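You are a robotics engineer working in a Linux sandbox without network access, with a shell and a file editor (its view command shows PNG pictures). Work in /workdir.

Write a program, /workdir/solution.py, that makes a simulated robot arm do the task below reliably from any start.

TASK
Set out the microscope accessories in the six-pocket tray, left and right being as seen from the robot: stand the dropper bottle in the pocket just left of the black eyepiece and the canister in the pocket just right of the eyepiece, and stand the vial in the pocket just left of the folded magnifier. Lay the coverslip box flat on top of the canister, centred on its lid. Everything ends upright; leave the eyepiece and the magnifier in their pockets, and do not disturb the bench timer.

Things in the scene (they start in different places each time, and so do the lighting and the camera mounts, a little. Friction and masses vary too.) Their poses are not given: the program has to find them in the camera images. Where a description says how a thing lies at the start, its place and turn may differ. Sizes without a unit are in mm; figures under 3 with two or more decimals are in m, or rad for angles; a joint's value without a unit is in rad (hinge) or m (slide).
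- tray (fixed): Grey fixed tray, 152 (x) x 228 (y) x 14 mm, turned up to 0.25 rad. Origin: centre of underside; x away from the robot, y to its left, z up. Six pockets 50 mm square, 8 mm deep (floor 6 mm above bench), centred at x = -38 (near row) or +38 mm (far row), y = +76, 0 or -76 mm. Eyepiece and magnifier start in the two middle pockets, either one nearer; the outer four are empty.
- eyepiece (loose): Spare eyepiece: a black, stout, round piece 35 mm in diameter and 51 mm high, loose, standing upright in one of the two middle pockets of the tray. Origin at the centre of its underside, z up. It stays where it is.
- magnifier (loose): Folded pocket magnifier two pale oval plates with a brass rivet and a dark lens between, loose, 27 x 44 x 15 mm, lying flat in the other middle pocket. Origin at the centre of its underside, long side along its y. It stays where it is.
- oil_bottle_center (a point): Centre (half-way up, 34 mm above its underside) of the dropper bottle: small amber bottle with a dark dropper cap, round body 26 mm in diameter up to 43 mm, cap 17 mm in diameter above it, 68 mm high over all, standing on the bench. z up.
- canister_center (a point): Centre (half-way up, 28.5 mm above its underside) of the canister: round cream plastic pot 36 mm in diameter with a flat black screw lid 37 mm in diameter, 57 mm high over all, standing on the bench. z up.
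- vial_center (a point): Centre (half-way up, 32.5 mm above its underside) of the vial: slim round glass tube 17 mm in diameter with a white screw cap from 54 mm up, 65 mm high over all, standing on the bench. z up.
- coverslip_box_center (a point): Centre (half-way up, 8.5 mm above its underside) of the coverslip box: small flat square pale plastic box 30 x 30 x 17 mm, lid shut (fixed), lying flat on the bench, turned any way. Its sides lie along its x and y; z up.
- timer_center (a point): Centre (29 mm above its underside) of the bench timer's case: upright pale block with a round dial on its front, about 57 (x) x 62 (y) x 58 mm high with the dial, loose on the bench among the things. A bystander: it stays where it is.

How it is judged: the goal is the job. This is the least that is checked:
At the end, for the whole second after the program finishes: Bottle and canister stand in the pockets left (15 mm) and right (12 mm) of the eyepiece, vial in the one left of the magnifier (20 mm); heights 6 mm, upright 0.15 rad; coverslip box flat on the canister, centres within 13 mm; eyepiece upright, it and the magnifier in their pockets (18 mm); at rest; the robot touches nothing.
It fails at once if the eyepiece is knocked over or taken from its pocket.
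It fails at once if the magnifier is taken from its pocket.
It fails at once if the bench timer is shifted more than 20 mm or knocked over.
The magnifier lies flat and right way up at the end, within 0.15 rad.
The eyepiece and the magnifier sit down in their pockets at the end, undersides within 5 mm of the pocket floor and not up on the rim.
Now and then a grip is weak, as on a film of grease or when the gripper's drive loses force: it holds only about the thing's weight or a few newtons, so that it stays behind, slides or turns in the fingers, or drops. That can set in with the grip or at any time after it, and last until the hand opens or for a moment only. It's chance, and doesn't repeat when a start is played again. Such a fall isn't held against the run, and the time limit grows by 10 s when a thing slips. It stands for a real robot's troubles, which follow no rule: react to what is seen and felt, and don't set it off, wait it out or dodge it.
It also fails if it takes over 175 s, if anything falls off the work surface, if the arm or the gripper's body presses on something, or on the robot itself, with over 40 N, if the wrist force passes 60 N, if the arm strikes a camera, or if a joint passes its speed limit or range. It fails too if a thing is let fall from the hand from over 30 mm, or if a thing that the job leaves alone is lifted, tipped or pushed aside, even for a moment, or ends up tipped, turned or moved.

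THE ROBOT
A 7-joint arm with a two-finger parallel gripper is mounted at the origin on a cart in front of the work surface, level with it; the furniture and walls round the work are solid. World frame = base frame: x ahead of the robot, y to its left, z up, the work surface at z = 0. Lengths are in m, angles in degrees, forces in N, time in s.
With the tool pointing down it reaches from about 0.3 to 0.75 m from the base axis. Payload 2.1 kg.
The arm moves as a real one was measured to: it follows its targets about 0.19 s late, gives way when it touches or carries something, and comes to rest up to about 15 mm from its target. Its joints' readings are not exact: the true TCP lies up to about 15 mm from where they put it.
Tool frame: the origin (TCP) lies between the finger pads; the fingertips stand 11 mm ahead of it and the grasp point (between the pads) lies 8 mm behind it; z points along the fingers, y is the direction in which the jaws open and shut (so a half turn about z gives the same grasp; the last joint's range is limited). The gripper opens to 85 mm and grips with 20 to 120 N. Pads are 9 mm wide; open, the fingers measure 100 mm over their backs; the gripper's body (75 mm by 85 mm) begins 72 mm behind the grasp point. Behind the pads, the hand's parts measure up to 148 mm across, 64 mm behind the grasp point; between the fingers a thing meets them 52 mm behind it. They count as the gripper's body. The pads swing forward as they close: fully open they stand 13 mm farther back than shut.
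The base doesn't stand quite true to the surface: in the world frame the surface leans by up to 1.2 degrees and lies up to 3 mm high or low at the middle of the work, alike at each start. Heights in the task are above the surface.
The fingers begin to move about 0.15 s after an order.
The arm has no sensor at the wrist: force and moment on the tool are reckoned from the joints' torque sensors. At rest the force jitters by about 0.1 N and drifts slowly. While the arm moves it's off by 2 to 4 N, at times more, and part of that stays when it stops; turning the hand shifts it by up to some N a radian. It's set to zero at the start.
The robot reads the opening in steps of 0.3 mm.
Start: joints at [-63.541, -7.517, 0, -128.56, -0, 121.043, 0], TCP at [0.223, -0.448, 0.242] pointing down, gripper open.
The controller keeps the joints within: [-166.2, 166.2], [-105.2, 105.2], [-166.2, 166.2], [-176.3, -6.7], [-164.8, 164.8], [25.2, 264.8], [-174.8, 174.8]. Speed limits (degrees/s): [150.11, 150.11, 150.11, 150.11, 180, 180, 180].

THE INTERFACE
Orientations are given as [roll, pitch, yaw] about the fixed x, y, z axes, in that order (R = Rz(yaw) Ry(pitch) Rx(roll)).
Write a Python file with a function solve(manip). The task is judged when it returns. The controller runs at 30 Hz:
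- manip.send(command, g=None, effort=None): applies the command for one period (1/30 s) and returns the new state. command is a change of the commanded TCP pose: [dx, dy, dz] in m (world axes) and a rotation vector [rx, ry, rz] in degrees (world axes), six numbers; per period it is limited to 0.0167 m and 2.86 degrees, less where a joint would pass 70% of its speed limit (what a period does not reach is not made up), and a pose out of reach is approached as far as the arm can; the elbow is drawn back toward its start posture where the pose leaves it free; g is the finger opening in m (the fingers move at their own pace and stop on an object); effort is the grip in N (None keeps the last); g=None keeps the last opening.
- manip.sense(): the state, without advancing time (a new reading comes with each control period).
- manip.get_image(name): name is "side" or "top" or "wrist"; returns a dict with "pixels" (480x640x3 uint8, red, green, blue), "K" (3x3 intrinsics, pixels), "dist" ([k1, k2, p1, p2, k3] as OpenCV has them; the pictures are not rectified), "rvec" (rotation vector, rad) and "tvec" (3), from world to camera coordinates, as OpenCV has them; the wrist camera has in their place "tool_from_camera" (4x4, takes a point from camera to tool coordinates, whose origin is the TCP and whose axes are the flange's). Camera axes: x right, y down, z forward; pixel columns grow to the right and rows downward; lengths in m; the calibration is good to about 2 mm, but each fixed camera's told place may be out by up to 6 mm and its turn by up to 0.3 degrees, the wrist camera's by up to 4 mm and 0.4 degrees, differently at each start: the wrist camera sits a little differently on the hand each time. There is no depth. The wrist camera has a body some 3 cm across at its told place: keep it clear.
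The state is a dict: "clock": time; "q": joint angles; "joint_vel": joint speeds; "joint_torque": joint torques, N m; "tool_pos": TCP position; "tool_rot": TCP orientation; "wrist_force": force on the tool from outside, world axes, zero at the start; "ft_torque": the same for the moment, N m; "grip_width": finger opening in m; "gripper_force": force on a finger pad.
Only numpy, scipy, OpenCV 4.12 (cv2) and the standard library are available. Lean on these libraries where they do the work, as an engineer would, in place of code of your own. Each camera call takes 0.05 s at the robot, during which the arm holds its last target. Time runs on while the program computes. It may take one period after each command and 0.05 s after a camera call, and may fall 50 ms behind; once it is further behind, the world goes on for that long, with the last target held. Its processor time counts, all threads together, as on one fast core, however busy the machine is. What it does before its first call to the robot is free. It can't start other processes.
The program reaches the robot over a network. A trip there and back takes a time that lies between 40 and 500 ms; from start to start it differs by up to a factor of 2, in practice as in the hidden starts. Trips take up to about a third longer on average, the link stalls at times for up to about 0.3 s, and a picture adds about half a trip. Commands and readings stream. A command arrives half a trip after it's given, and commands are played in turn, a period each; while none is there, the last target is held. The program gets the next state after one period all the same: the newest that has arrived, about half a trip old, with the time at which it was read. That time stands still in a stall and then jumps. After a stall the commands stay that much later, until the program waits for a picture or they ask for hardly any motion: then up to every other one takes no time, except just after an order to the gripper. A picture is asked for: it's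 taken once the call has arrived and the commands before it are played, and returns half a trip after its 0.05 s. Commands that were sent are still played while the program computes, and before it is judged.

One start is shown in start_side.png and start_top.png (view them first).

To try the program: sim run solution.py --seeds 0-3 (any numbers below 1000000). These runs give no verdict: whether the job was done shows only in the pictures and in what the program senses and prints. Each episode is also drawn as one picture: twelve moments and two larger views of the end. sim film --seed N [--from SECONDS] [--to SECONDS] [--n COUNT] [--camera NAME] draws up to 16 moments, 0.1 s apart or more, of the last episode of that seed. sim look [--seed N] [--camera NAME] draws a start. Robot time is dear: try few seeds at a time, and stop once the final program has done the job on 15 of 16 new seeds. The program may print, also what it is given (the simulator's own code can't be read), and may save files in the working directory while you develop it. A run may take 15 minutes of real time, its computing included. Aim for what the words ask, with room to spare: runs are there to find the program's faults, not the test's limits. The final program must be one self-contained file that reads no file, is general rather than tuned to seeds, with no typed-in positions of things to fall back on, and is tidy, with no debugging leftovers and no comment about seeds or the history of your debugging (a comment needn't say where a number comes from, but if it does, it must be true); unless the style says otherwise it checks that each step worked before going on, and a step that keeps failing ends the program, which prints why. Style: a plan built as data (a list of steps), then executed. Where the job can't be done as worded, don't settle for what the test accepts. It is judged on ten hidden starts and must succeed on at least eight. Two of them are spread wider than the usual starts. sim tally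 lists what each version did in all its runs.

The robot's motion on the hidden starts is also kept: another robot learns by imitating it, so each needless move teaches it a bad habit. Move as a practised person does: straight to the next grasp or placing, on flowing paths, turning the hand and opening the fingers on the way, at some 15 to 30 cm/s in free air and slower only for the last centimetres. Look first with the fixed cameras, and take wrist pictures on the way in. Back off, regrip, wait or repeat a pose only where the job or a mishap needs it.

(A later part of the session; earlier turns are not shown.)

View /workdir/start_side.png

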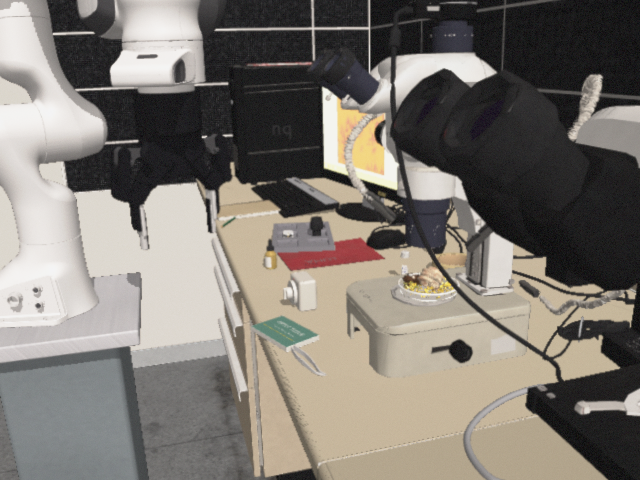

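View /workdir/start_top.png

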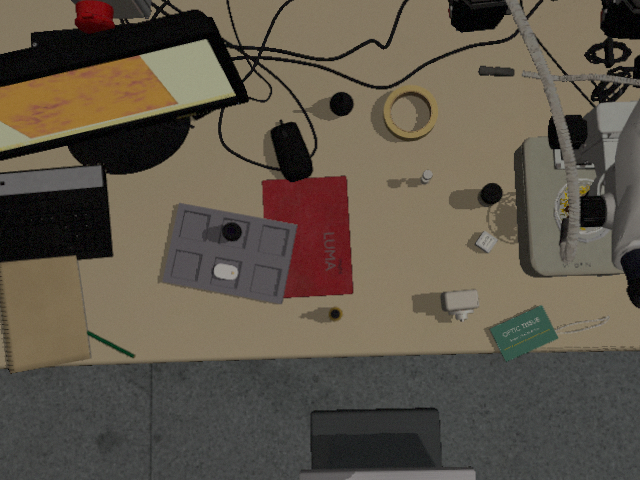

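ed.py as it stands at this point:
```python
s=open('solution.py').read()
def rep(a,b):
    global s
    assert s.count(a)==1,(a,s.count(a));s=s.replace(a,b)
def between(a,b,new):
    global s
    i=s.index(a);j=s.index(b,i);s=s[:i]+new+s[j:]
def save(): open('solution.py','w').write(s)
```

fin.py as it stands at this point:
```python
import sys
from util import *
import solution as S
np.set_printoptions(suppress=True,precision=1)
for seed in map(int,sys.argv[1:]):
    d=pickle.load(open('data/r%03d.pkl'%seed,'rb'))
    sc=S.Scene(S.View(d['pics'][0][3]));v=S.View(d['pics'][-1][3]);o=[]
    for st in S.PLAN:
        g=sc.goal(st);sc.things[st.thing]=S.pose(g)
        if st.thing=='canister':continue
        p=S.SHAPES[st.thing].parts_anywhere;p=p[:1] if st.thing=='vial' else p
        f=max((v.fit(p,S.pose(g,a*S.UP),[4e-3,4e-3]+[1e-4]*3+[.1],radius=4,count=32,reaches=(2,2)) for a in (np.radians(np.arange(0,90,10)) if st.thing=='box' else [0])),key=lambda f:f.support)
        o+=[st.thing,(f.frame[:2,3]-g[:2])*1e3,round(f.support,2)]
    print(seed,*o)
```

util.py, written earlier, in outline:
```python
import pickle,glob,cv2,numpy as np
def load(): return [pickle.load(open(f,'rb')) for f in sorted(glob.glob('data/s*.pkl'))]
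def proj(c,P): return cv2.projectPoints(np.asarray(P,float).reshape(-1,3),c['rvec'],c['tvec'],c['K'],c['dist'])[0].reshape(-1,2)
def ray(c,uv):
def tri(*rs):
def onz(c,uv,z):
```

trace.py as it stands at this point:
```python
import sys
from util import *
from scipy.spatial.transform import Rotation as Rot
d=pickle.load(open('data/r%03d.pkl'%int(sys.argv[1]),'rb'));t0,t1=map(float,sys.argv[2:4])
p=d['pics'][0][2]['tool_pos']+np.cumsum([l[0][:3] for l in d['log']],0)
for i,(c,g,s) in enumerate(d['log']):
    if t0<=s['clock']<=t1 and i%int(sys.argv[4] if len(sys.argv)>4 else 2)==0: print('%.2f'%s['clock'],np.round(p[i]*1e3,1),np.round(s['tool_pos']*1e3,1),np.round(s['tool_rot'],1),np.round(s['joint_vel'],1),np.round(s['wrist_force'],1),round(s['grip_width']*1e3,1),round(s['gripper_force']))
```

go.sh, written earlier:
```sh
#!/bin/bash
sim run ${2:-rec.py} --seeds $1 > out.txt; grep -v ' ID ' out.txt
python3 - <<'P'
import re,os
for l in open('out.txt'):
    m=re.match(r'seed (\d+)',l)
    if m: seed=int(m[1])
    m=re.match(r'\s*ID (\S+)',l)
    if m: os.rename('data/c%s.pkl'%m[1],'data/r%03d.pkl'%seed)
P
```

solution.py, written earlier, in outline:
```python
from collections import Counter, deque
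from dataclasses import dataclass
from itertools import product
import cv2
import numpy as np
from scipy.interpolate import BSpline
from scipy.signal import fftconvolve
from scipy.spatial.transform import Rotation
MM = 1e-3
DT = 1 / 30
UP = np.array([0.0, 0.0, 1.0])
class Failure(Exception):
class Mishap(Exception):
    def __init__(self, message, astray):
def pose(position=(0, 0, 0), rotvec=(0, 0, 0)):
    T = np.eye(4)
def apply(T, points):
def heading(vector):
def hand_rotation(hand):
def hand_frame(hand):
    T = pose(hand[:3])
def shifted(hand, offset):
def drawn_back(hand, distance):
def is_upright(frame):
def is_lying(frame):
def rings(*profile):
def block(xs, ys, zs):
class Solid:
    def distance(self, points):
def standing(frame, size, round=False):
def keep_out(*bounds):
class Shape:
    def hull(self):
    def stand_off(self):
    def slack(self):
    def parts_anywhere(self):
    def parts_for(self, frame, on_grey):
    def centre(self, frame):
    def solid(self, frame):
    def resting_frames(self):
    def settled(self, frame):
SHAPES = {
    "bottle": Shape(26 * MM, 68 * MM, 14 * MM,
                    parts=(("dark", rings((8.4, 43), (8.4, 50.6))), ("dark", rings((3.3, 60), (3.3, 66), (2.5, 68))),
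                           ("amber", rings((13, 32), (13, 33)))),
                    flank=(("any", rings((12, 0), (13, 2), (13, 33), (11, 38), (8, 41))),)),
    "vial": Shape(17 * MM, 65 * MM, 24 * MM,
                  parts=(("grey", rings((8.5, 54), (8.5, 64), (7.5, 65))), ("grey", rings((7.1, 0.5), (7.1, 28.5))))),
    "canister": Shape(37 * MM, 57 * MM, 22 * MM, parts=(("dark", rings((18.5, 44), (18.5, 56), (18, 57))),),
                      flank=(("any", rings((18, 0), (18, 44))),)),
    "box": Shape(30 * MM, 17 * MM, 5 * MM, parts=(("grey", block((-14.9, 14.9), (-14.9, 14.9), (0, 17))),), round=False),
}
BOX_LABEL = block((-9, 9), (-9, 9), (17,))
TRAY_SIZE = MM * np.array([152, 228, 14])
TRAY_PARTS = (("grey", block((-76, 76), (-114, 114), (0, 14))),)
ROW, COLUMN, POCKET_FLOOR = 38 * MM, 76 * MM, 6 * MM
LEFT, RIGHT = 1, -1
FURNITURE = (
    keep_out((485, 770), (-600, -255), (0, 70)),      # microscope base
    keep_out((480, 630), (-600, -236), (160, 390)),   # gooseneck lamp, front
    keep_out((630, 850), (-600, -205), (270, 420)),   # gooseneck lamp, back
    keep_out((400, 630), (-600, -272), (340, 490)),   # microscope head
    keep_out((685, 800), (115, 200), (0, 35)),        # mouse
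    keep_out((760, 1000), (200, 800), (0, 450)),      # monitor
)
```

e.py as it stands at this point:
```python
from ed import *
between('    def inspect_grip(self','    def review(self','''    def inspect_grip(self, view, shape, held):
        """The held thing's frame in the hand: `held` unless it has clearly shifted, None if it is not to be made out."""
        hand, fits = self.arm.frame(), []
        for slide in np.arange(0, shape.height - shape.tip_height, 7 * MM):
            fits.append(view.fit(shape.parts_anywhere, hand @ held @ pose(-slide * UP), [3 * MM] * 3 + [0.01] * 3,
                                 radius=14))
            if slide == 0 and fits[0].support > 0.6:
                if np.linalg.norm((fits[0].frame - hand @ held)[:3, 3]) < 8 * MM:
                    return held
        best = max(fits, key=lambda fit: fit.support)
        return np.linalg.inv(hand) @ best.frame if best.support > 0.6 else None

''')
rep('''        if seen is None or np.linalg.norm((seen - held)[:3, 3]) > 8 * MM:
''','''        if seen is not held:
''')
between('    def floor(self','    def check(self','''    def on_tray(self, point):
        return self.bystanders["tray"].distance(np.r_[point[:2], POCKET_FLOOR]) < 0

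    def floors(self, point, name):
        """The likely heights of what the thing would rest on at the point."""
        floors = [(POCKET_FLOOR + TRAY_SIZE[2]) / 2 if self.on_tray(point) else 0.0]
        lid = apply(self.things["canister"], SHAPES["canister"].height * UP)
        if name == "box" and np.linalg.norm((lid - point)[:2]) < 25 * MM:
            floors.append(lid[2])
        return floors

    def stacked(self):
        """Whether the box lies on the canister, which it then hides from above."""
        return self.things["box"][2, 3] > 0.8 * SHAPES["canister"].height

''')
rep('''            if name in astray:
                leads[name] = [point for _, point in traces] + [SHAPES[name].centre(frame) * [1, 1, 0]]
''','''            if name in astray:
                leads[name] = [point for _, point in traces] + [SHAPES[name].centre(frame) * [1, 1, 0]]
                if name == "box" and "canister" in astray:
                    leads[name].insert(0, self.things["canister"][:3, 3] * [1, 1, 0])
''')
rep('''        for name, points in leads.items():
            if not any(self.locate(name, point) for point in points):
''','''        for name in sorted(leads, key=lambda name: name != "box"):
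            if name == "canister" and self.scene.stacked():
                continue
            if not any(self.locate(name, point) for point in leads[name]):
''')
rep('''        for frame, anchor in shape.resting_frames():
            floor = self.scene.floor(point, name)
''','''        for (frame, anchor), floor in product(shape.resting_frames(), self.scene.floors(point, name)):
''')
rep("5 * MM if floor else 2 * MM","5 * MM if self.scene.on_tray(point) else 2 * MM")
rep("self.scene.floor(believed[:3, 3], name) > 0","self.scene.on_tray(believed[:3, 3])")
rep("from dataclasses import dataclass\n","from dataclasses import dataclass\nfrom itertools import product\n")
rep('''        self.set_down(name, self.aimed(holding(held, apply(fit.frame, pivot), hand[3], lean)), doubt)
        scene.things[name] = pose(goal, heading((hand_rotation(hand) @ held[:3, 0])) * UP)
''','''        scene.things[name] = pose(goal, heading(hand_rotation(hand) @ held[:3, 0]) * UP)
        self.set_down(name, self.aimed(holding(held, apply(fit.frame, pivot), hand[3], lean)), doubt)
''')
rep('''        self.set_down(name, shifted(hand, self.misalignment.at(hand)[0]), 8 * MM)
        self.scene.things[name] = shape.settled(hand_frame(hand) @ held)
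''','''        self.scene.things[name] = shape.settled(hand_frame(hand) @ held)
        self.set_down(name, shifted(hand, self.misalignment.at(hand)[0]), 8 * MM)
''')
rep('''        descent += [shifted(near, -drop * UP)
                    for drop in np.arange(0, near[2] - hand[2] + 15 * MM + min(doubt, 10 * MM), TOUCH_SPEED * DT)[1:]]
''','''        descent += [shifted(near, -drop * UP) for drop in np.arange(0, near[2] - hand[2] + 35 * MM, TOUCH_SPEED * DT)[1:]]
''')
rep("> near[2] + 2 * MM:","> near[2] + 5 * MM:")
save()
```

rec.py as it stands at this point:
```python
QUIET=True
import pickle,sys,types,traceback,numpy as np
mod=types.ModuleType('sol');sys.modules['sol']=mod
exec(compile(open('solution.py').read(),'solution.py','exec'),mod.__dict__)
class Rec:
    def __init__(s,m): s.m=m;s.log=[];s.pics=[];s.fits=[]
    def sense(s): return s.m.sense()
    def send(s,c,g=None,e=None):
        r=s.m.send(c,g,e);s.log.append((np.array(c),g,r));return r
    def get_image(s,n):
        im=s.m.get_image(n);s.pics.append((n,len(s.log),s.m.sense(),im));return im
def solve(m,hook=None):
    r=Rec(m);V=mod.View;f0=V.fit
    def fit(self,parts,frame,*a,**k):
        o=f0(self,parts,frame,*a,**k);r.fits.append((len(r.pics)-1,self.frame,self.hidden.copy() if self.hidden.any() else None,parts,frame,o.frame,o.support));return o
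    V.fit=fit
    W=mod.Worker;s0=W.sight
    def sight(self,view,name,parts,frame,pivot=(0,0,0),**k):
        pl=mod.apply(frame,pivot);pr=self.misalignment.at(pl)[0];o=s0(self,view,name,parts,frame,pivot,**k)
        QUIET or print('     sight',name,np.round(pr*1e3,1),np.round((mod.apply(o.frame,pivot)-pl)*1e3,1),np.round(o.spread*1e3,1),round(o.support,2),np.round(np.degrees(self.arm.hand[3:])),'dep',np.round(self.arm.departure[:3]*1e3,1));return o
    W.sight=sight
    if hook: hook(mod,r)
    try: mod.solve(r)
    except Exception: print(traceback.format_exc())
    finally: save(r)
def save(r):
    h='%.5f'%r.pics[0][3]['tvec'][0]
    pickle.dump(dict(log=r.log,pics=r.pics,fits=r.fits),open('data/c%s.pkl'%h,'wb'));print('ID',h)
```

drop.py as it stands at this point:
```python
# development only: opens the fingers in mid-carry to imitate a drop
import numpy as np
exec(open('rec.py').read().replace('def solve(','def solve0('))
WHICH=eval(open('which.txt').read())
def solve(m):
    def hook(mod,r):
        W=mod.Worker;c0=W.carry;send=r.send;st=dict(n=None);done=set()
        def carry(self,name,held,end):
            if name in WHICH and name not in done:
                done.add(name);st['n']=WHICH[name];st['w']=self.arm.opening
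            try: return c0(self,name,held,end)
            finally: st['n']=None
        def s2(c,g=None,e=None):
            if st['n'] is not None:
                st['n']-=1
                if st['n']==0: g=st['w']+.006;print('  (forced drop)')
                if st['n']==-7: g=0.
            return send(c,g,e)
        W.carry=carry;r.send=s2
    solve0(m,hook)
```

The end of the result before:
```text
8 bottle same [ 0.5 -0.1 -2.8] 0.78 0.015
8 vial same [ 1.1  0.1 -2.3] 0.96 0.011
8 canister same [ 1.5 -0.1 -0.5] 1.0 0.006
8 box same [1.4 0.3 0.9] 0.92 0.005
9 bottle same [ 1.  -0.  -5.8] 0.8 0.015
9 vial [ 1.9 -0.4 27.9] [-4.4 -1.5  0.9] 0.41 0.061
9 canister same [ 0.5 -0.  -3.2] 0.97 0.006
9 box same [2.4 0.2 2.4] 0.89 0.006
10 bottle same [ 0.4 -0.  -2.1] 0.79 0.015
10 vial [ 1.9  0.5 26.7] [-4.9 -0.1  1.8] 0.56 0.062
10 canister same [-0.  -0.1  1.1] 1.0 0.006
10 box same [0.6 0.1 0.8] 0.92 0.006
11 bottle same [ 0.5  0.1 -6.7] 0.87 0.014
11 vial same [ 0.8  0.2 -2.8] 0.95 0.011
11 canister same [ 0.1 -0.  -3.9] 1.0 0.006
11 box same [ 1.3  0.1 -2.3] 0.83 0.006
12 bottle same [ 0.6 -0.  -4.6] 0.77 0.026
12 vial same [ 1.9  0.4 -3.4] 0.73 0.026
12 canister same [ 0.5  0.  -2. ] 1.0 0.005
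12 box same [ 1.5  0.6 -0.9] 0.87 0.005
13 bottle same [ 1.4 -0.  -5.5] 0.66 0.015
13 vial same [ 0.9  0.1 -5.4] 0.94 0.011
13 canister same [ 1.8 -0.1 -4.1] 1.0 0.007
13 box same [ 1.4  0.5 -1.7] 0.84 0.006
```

```bash
cd /workdir && cat > e.py <<'E'
from ed import *
between('    def inspect_grip(self','    def review(self','''    def inspect_grip(self, view, shape, held):
        """The held thing's frame in the hand: `held` unless it has clearly slid, None if it is not to be made out."""
        expected, fits = self.arm.frame() @ held, []
        for slide in np.arange(0, shape.height - shape.tip_height, 7 * MM):
            fits.append(view.fit(shape.parts_anywhere, expected @ pose(-slide * UP), [3 * MM] * 3 + [0.01] * 3, radius=14))
            if fits[0].support > 0.7:
                break
        best = max(fits, key=lambda fit: fit.support)
        if best.support < 0.55:
            return None
        shift = np.linalg.inv(expected) @ best.frame
        return held @ shift if max(np.hypot(*shift[:2, 3]), -shift[2, 3]) > 6 * MM else held

''')
save()
E
python3 e.py
cat > alarm.py <<'E'
# development only: raises a false alarm after the box has been set down
exec(open('rec.py').read().replace('def solve(','def solve0('))
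def solve(m):
    def hook(mod,r):
        W=mod.Worker;s0=W.set_down;done=[]
        def sd(self,name,*a):
            s0(self,name,*a)
            if name=='box' and not done: done.append(1);raise mod.Mishap('(forced alarm)',name)
        W.set_down=sd
    solve0(m,hook)
E
./go.sh 13 alarm.py; ./go.sh 14-15; python3 fin.py 14 15
```

```text
seed 13: ran (47.79 s, 1.41 s of it while the program computed)
  peaks (forces smoothed over 0.04 s; joint_speed as a share of its limit): {'wrist_N': 6.76, 'joint_speed': 0.42}
  printed:
     10.5 s: placed the bottle
     20.2 s: placed the vial
     29.7 s: placed the canister
     37.5 s: (forced alarm)
     43.3 s: found the box upright
    Done: the top camera shows everything in its place.
seed 13 drawn, picture: /workdir/pics/film_38_13.png
1 run
seed 14: ran (39.69 s, 0.64 s of it while the program computed)
  peaks (forces smoothed over 0.04 s; joint_speed as a share of its limit): {'wrist_N': 7.42, 'joint_speed': 0.39}
  printed:
     10.6 s: placed the bottle
     19.4 s: placed the vial
     27.2 s: placed the canister
     35.8 s: placed the box
    Done: the top camera shows everything in its place.
seed 15: ran (47.83 s, 0.79 s of it while the program computed)
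  peaks (forces smoothed over 0.04 s; joint_speed as a share of its limit): {'wrist_N': 8.88, 'joint_speed': 0.53}
  printed:
     11.3 s: placed the bottle
     23.4 s: placed the vial
     33.4 s: placed the canister
     43.7 s: placed the box
    Done: the top camera shows everything in its place.
seed 14 drawn, picture: /workdir/pics/film_40_14.png
seed 15 drawn, picture: /workdir/pics/film_40_15.png
2 run
14 bottle [2.  0.2] 1.0 vial [1.4 0.3] 0.84 box [ 2.5 -0.3] 1.0
15 bottle [2.6 0.3] 0.9 vial [1.1 4. ] 0.59 box [ 1.6 -5. ] 0.97
```

View /workdir/pics/film_40_15.png

```bash
cd /workdir && cat > prof.py <<'E'
import sys
from util import *
rows=[]
for seed in map(int,sys.argv[1:]):
    d=pickle.load(open('data/r%03d.pkl'%seed,'rb'));L=[l[2] for l in d['log']]
    t,i=np.unique([s['clock'] for s in L],return_index=True);L=[L[k] for k in i]
    p=np.array([s['tool_pos'] for s in L]);v=np.linalg.norm(np.gradient(p,t,axis=0),axis=1)
    rows+=[('%d speed(r) z(g) width(b)'%seed,t,np.c_[v,p[:,2],[s['grip_width'] for s in L]]*2-.4,.4),('yaw pitch*4',t,np.array([[s['tool_rot'][2],4*s['tool_rot'][1]] for s in L]),180)]
plot(rows,H=230)
E
python3 prof.py 14 15
```

View /workdir/pics/a.png

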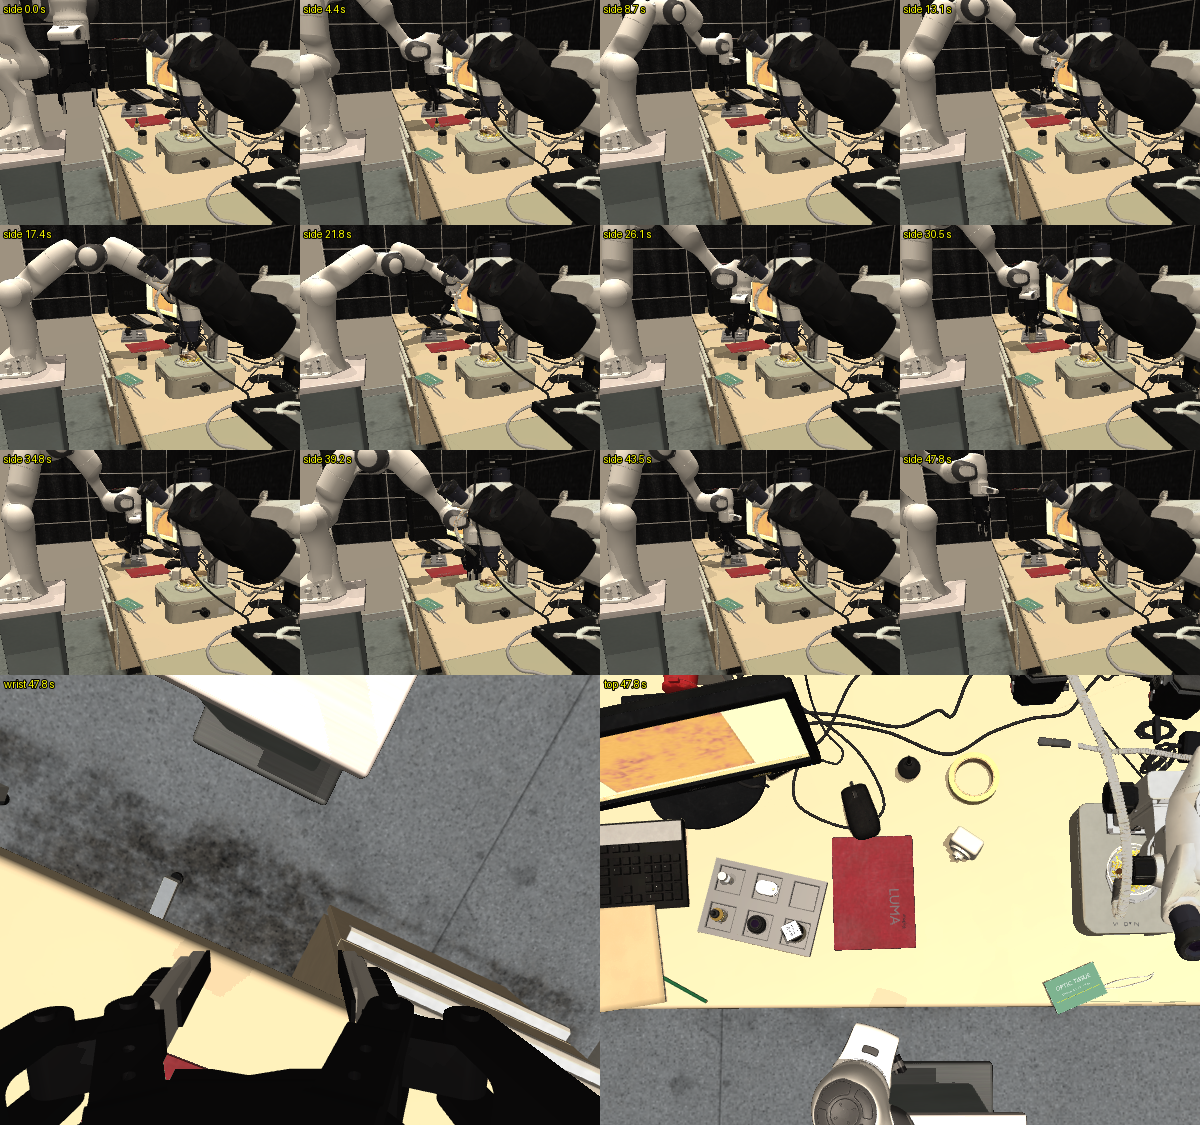

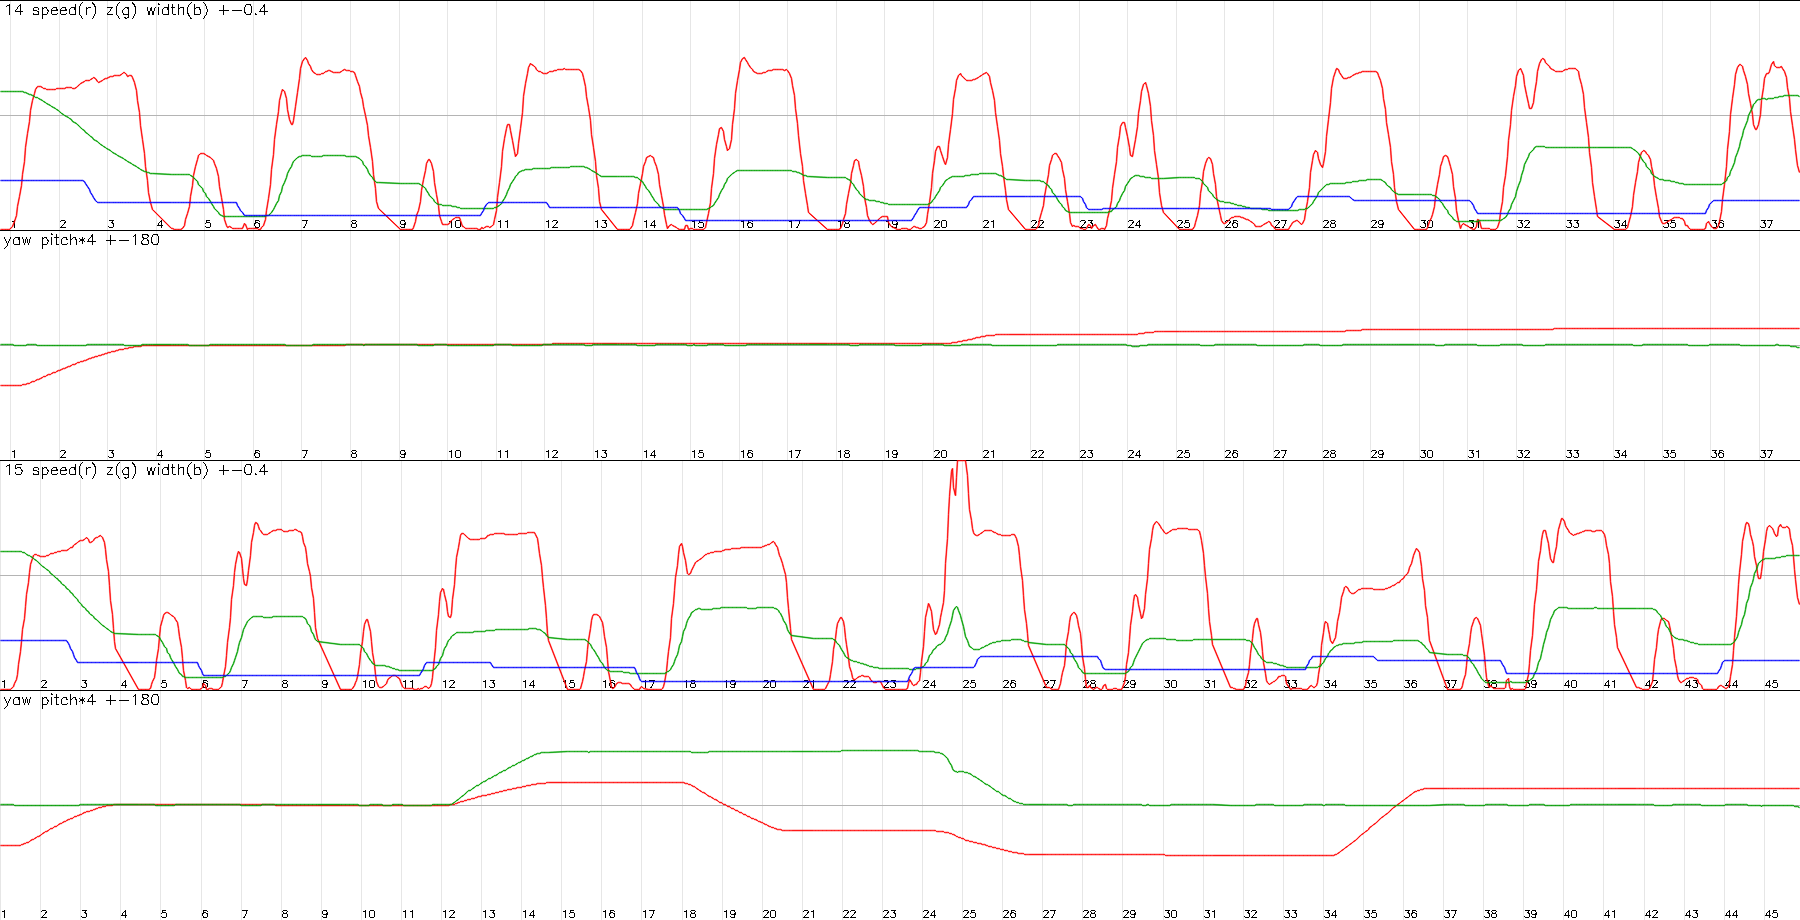

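```bash
cd /workdir && python3 trace.py 15 23.2 26 2 | cut -c1-170; python3 - <<'E'
from util import *
import solution as S
for seed in (8,9,10,11,12,13,14,15):
  d=pickle.load(open('data/r%03d.pkl'%seed,'rb'));o=[]
  for c,g,s in d['log']:
    J=S.kinematics(np.radians(s['q']))[1]*np.array([1,1,1,.25,.25,.25])[:,None];o.append((np.linalg.svd(J,compute_uv=False)[-1],s['clock'],*s['q']))
  o=np.array(o);print(seed,np.round(o[o[:,0].argmin()],3),'max q4',o[:,5].max())
  if seed==15: print(np.round(o[(o[:,1]>14)&(o[:,1]<26)][::10],3))
E
```

```text
23.22 [615.5 414.5  24.7] [613.  414.4  36.9] [-179.9   21.2  -40.3] [-0.6  0.1  0.7  0.  -0.3  0.1 -0. ] [-2.3 -0.   5. ] 15.6 31
23.28 [612.3 412.3  32.9] [613.  414.4  36.9] [-179.9   21.2  -40.3] [-0.6  0.1  0.8  0.  -0.3  0.  -0. ] [-2.3 -0.2  5.8] 15.6 31
23.35 [606.  408.6  41.3] [612.9 414.4  36.9] [-179.9   21.3  -40.3] [-0.7  0.1  0.9 -0.  -0.2  0.  -0.1] [-2.5 -0.2  6.3] 15.6 31
23.42 [605.3 408.3  46.4] [613.  414.4  36.8] [-179.9   21.3  -40.3] [-0.7  0.1  0.9 -0.  -0.1 -0.  -0.2] [-2.7 -0.2  6.7] 15.6 31
23.48 [606.4 408.9  43. ] [613.  414.4  36.8] [-179.9   21.3  -40.2] [-0.7  0.1  0.9  0.  -0.1  0.  -0.1] [-2.7 -0.4  7.2] 15.6 31
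23.55 [610.5 408.9  43. ] [613.  414.3  36.8] [-179.9   21.4  -40.2] [-0.6  0.1  0.8 -0.1 -0.2 -0.   0. ] [-2.8 -0.5  7.6] 15.6 31
23.62 [617.  407.8  48.3] [613.  414.3  36.8] [-179.8   21.4  -40.2] [-0.7  0.   1.  -0.  -0.8 -0.  -0. ] [-2.4 -0.4  6.3] 15.6 31
23.68 [619.6 404.7  61. ] [612.7 413.8  36.3] [-179.9   21.3  -40.2] [-0.1 -0.3 -0.  -2.1 -1.9  0.   0. ] [-1.8 -0.   2.2] 24.1 0
23.74 [623.8 402.4  71.5] [612.2 413.3  35.9] [180.   21.3 -40.2] [ 0.  -1.2  0.  -2.1 -0.8  0.1  0. ] [-1.5  0.3  1.9] 32.6 0
23.82 [626.8 401.6  75.9] [612.  413.1  36.4] [180.   21.3 -40.2] [ 0.  -1.1  0.  -0.3 -0.4 -0.1  0.2] [-1.4  0.5  1.8] 38.8 0
23.88 [627.3 399.1  78.7] [612.4 412.7  36.7] [179.9  21.2 -40.2] [-0.1 -0.1  0.   0.1 -2.7 -0.4  1.1] [-1.3  0.2  1.5] 39.1 0
23.95 [620.7 391.3  82.5] [612.8 411.8  37.3] [179.8  21.  -40.2] [-0.7  0.1 -0.   3.9 -2.7 -4.9  0.9] [-1.9  0.6  0.8] 39.1 0
24.02 [615.  382.4  86.4] [614.1 410.5  40.1] [179.7  21.  -40.2] [ -1.8  -0.3  -0.    9.6  -2.2 -10.7   1.5] [-2.1  0.9  0.3] 39.1 0
24.08 [607.9 370.3  91.8] [616.6 408.9  46.2] [179.7  20.9 -40.2] [ -3.1  -1.5   0.   14.8  -1.7 -15.8   1.8] [-1.5  0.7 -0.1] 39.1 0
24.15 [599.1 356.2  96. ] [620.2 406.9  54.7] [179.8  20.9 -40.2] [ -3.7  -2.    0.   16.9  -1.3 -17.4   1.7] [-1.7  0.9  1.3] 39.1 0
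24.22 [589.4 340.   97.8] [624.  404.8  63.5] [179.9  20.9 -40.3] [ -4.   -3.5  -0.   11.4  -0.5 -12.1   1.1] [-1.9  0.9  1.8] 39.1 0
24.28 [580.1 320.6  97.7] [627.2 402.   70.3] [-179.9   20.8  -40.4] [-4.9 -9.3  0.  -4.5  0.2 -0.7  0.2] [-2.   1.7  1.4] 39.1 0
24.35 [571.8 298.   95.6] [628.3 397.7  75.1] [-179.8   20.7  -40.7] [ -6.1 -17.8  -0.  -23.1   0.1   4.   -0. ] [-2.3  2.6  1.9] 39.1 0
24.42 [566.9 271.3  91.4] [627.6 391.7  78.5] [-179.9   20.5  -41.2] [ -7.5 -28.1   0.  -43.    0.   17.8  -0. ] [-2.4  2.1  1.5] 39.1 0
24.48 [573.  273.7  95. ] [626.3 385.1  81.2] [-179.8   20.2  -41.7] [ -8.7 -35.8  -0.  -56.    0.   25.1   0.1] [-1.8  0.9  0.5] 39.1 0
24.54 [572.6 256.6  95.4] [626.  376.6  86.3] [-179.4   19.5  -42.4] [ -9.2 -42.6  -1.2 -59.7   0.2  35.5   0.1] [-1.8  1.1 -0.9] 39.1 0
24.62 [567.6 239.2  93.3] [630.  365.9  97.6] [-178.    18.2  -43.2] [ -8.9 -49.8  -4.7 -59.5   0.2  40.7   0.2] [-1.   1.3 -1.6] 39.1 0
24.68 [562.4 222.6  90.8] [635.9 355.6 110.5] [-176.6   16.7  -44. ] [ -9.  -54.4  -7.7 -59.8   0.2  44.4   1.9] [-1.   2.2 -0.5] 39.1 0
24.75 [557.3 204.7  88.7] [646.7 338.7 130.3] [-174.2   14.4  -45.6] [-10.  -57.5 -11.7 -61.6   0.2  51.2   9.1] [0.3 2.2 2. ] 39.1 0
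24.82 [552.  186.7  86.8] [649.  319.4 143.5] [-173.3   13.1  -47.7] [-11.6 -50.8  -9.2 -66.6   0.2  13.8   9.6] [0.9 0.1 6. ] 39.1 0
24.88 [545.9 169.5  85.2] [637.2 297.9 142.6] [-174.7   12.9  -49.6] [-10.2 -39.3  -8.7 -75.3   0.   13.1   4.4] [1.1 0.6 5.8] 39.1 0
24.95 [539.9 152.9  83.4] [619.7 275.8 129.4] [-176.7   13.   -51.4] [ -8.6 -27.7  -9.2 -78.5  -0.   21.2  -0. ] [ 0.1 -0.6  3.9] 39.1 0
25.02 [535.2 136.1  82. ] [601.9 254.5 110.7] [-178.7   12.9  -53.2] [ -7.7 -18.4  -9.1 -69.7   0.   28.7  -0. ] [-0.8  0.7  1.2] 39.1 0
25.08 [531.1 119.1  83.7] [587.2 235.   93.3] [179.8  12.8 -54.8] [ -6.9 -14.6  -9.7 -57.5  -0.   27.3  -0. ] [-1.3  0.8 -1.5] 39.1 0
25.15 [527.1 102.   85.3] [575.8 216.7  80.7] [178.8  12.4 -56.2] [ -6.8 -15.2 -10.  -47.   -3.   22.4  -2.2] [-1.5 -0.1 -0.5] 39.1 0
25.22 [523.3  84.8  86.5] [567.2 199.1  73.3] [178.1  11.9 -57.3] [ -7.6 -18.4  -9.8 -40.6  -4.3  17.9  -2.4] [ 0.   1.2 -0.4] 39.1 0
25.28 [519.6  67.6  87.5] [560.4 181.9  70.3] [177.7  11.3 -58.3] [ -8.6 -21.4  -9.7 -37.3  -4.9  15.2  -1.5] [-0.2  1.5 -0.1] 39.1 0
25.35 [516.   50.4  88.9] [554.8 164.7  69.9] [177.6  10.6 -59.3] [ -9.3 -23.2 -10.  -35.5  -5.4  14.6  -1. ] [-1.8  0.3  0.2] 47.3 0
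25.42 [512.4  33.2  89.7] [549.9 147.5  71. ] [177.6   9.9 -60.4] [ -9.9 -24.2 -10.4 -33.8  -5.9  13.9  -0.9] [-0.8  1.3  0.7] 57.3 0
25.48 [508.8  16.1  90.5] [545.4 130.   73.2] [177.7   9.2 -61.4] [-10.6 -24.4 -10.7 -32.3  -6.6  13.2  -0.9] [0.2 0.1 1.6] 59.1 0
25.55 [505.1  -1.1  91.1] [541.1 112.3  75.7] [177.8   8.5 -62.5] [-11.2 -23.8 -11.1 -30.8  -7.3  12.9  -0.7] [-0.5  0.4  1.5] 59.1 0
25.61 [501.3 -18.3  91.6] [537.3  96.7  77.8] [178.    7.9 -63.5] [-11.7 -22.6 -11.3 -29.3  -7.9  12.7  -0.6] [-0.4  0.3  0.1] 59.1 0
25.68 [497.4 -35.5  92.1] [532.4  76.6  80.2] [178.2   7.1 -64.8] [-12.2 -20.7 -11.5 -27.1  -8.8  12.2  -0.4] [-1.3  0.7  1.2] 59.1 0
25.75 [493.5 -52.8  92.4] [527.9  58.8  81.9] [178.3   6.4 -66. ] [-12.7 -18.8 -11.6 -24.9  -9.4  11.7  -0.5] [-0.5  1.   0.5] 59.1 0
25.82 [489.6 -70.2  92.8] [523.5  41.   83.2] [178.5   5.8 -67.1] [-13.1 -16.9 -11.5 -22.8 -10.   11.3  -0.6] [-1.2  0.5  1.6] 59.1 0
25.88 [485.6 -87.8  93. ] [519.   23.5  84.3] [178.6   5.1 -68.2] [-13.6 -15.  -11.5 -20.6 -10.4  10.7  -0.9] [-1.5 -0.1  1.3] 59.1 0
25.95 [ 481.7 -105.7   93. ] [514.6   6.   85. ] [178.7   4.5 -69.3] [-14.1 -13.3 -11.5 -18.6 -10.8  10.2  -1.3] [-0.7  1.1  1.6] 59.1 0
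8 [   0.061   86.567   -2.897   14.334   11.665 -132.963   34.502  159.532  -71.769] max q4 -99.67033540828808
9 [   0.068   20.292    0.685   11.426   -1.98  -147.347    1.359  158.782   87.424] max q4 -97.92543336913839
10 [   0.068   59.858   -3.222   11.056   -0.826 -147.766    0.36   158.739  -30.597] max q4 -94.9162034722913
11 [  0.064  21.     29.268  47.64    4.423 -70.409  -3.564 117.882  40.629] max q4 -70.40892185165073
12 [   0.079   32.908   -4.873   20.651  -15.771 -133.823  -19.598  154.587   98.97 ] max q4 -93.64777934204159
13 [   0.052   32.517    0.265   16.058    0.192 -138.223   12.01   167.828  -22.73 ] max q4 -91.50588767941767
14 [   0.07    23.558   18.462    6.89    -3.158 -149.513    1.143  156.268   -1.995] max q4 -89.13959672691136
15 [  0.037  18.442  -2.476  53.901  -6.224 -50.712  -5.036  86.484 -28.983] max q4 -50.711983483818905
[[   0.076   14.017    4.178   38.725   -4.084  -81.919   -5.663  105.184  -25.761]
 [   0.064   14.35    -0.901   45.494   -5.878  -70.861   -8.104  100.445  -35.895]
 [   0.052   14.675   -4.7     52.208   -6.754  -61.61    -8.883   98.361  -41.647]
 [   0.051   15.442   -4.938   52.833   -6.757  -61.056   -8.883   98.361  -41.881]
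 [   0.054   15.775   -5.299   52.841   -7.073  -63.437   -9.216  101.168  -42.008]
 [   0.061   16.108   -5.922   53.023   -7.297  -68.655   -9.293  106.294  -42.008]
 [   0.061   16.442   -5.987   53.343   -7.303  -68.769   -9.293  106.753  -42.008]
 [   0.06    16.775   -5.998   53.841   -7.303  -68.352   -9.293  106.845  -42.008]
 [   0.06    17.208   -6.011   53.847   -7.303  -68.325   -9.298  106.876  -42.008]
 [   0.06    17.542   -6.011   53.847   -7.303  -68.311   -9.297  106.876  -42.008]
 [   0.055   17.875   -5.914   53.375   -6.959  -64.119   -9.298  101.984  -42.315]
 [   0.041   18.208   -4.813   53.396   -6.558  -53.683   -8.21    91.06   -39.741]
 [   0.038   18.533   -1.472   53.676   -6.014  -51.075   -3.713   85.828  -24.379]
 [   0.043   18.875    2.343   51.34    -4.65   -54.475    0.761   85.068   -8.067]
 [   0.047   19.208    6.047   49.303   -2.924  -57.799    4.903   86.261    7.204]
 [   0.05    19.542    9.779   48.18    -0.975  -60.071    8.77    88.783   22.058]
 [   0.052   19.875   13.7     47.972    0.99   -60.997   12.117   92.177   36.596]
 [   0.049   20.2     17.85    49.304    2.852  -59.427   14.521   95.485   50.469]
 [   0.042   20.542   22.426   54.684    4.385  -53.808   15.241   98.711   61.269]
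 [   0.04    21.383   23.323   57.897    4.979  -52.813   15.241  101.244   62.21 ]
 [   0.041   21.708   23.308   57.541    5.098  -53.564   15.241  101.98    62.21 ]
 [   0.052   22.05    23.397   55.55     6.323  -61.406   15.103  107.957   61.897]
 [   0.052   22.383   23.403   56.65     6.503  -61.491   14.896  108.953   61.692]
 [   0.051   22.708   23.403   57.839    6.696  -60.451   14.69   109.162   61.692]
 [   0.052   23.05    23.303   57.917    6.929  -60.959   14.531  109.867   61.654]
 [   0.052   23.383   23.099   57.945    7.191  -60.993   14.438  109.911   61.645]
 [   0.052   23.717   22.919   57.943    7.409  -61.133   14.219  109.917   61.623]
 [   0.051   24.05    22.742   57.749    7.409  -60.36    13.61   108.827   61.894]
 [   0.049   24.383   21.291   55.438    7.41   -59.435   13.374  106.04    62.212]
 [   0.072   24.717   18.389   41.307    6.421  -77.944   13.374  117.039   62.388]
 [   0.095   25.05    15.199   28.445    3.228 -101.333   13.388  125.504   63.941]
 [   0.106   25.383   12.581   22.261   -0.061 -115.894   12.225  132.009   63.44 ]
 [   0.112   25.717    8.87    14.593   -3.731 -126.095    9.781  136.332   63.178]]
```

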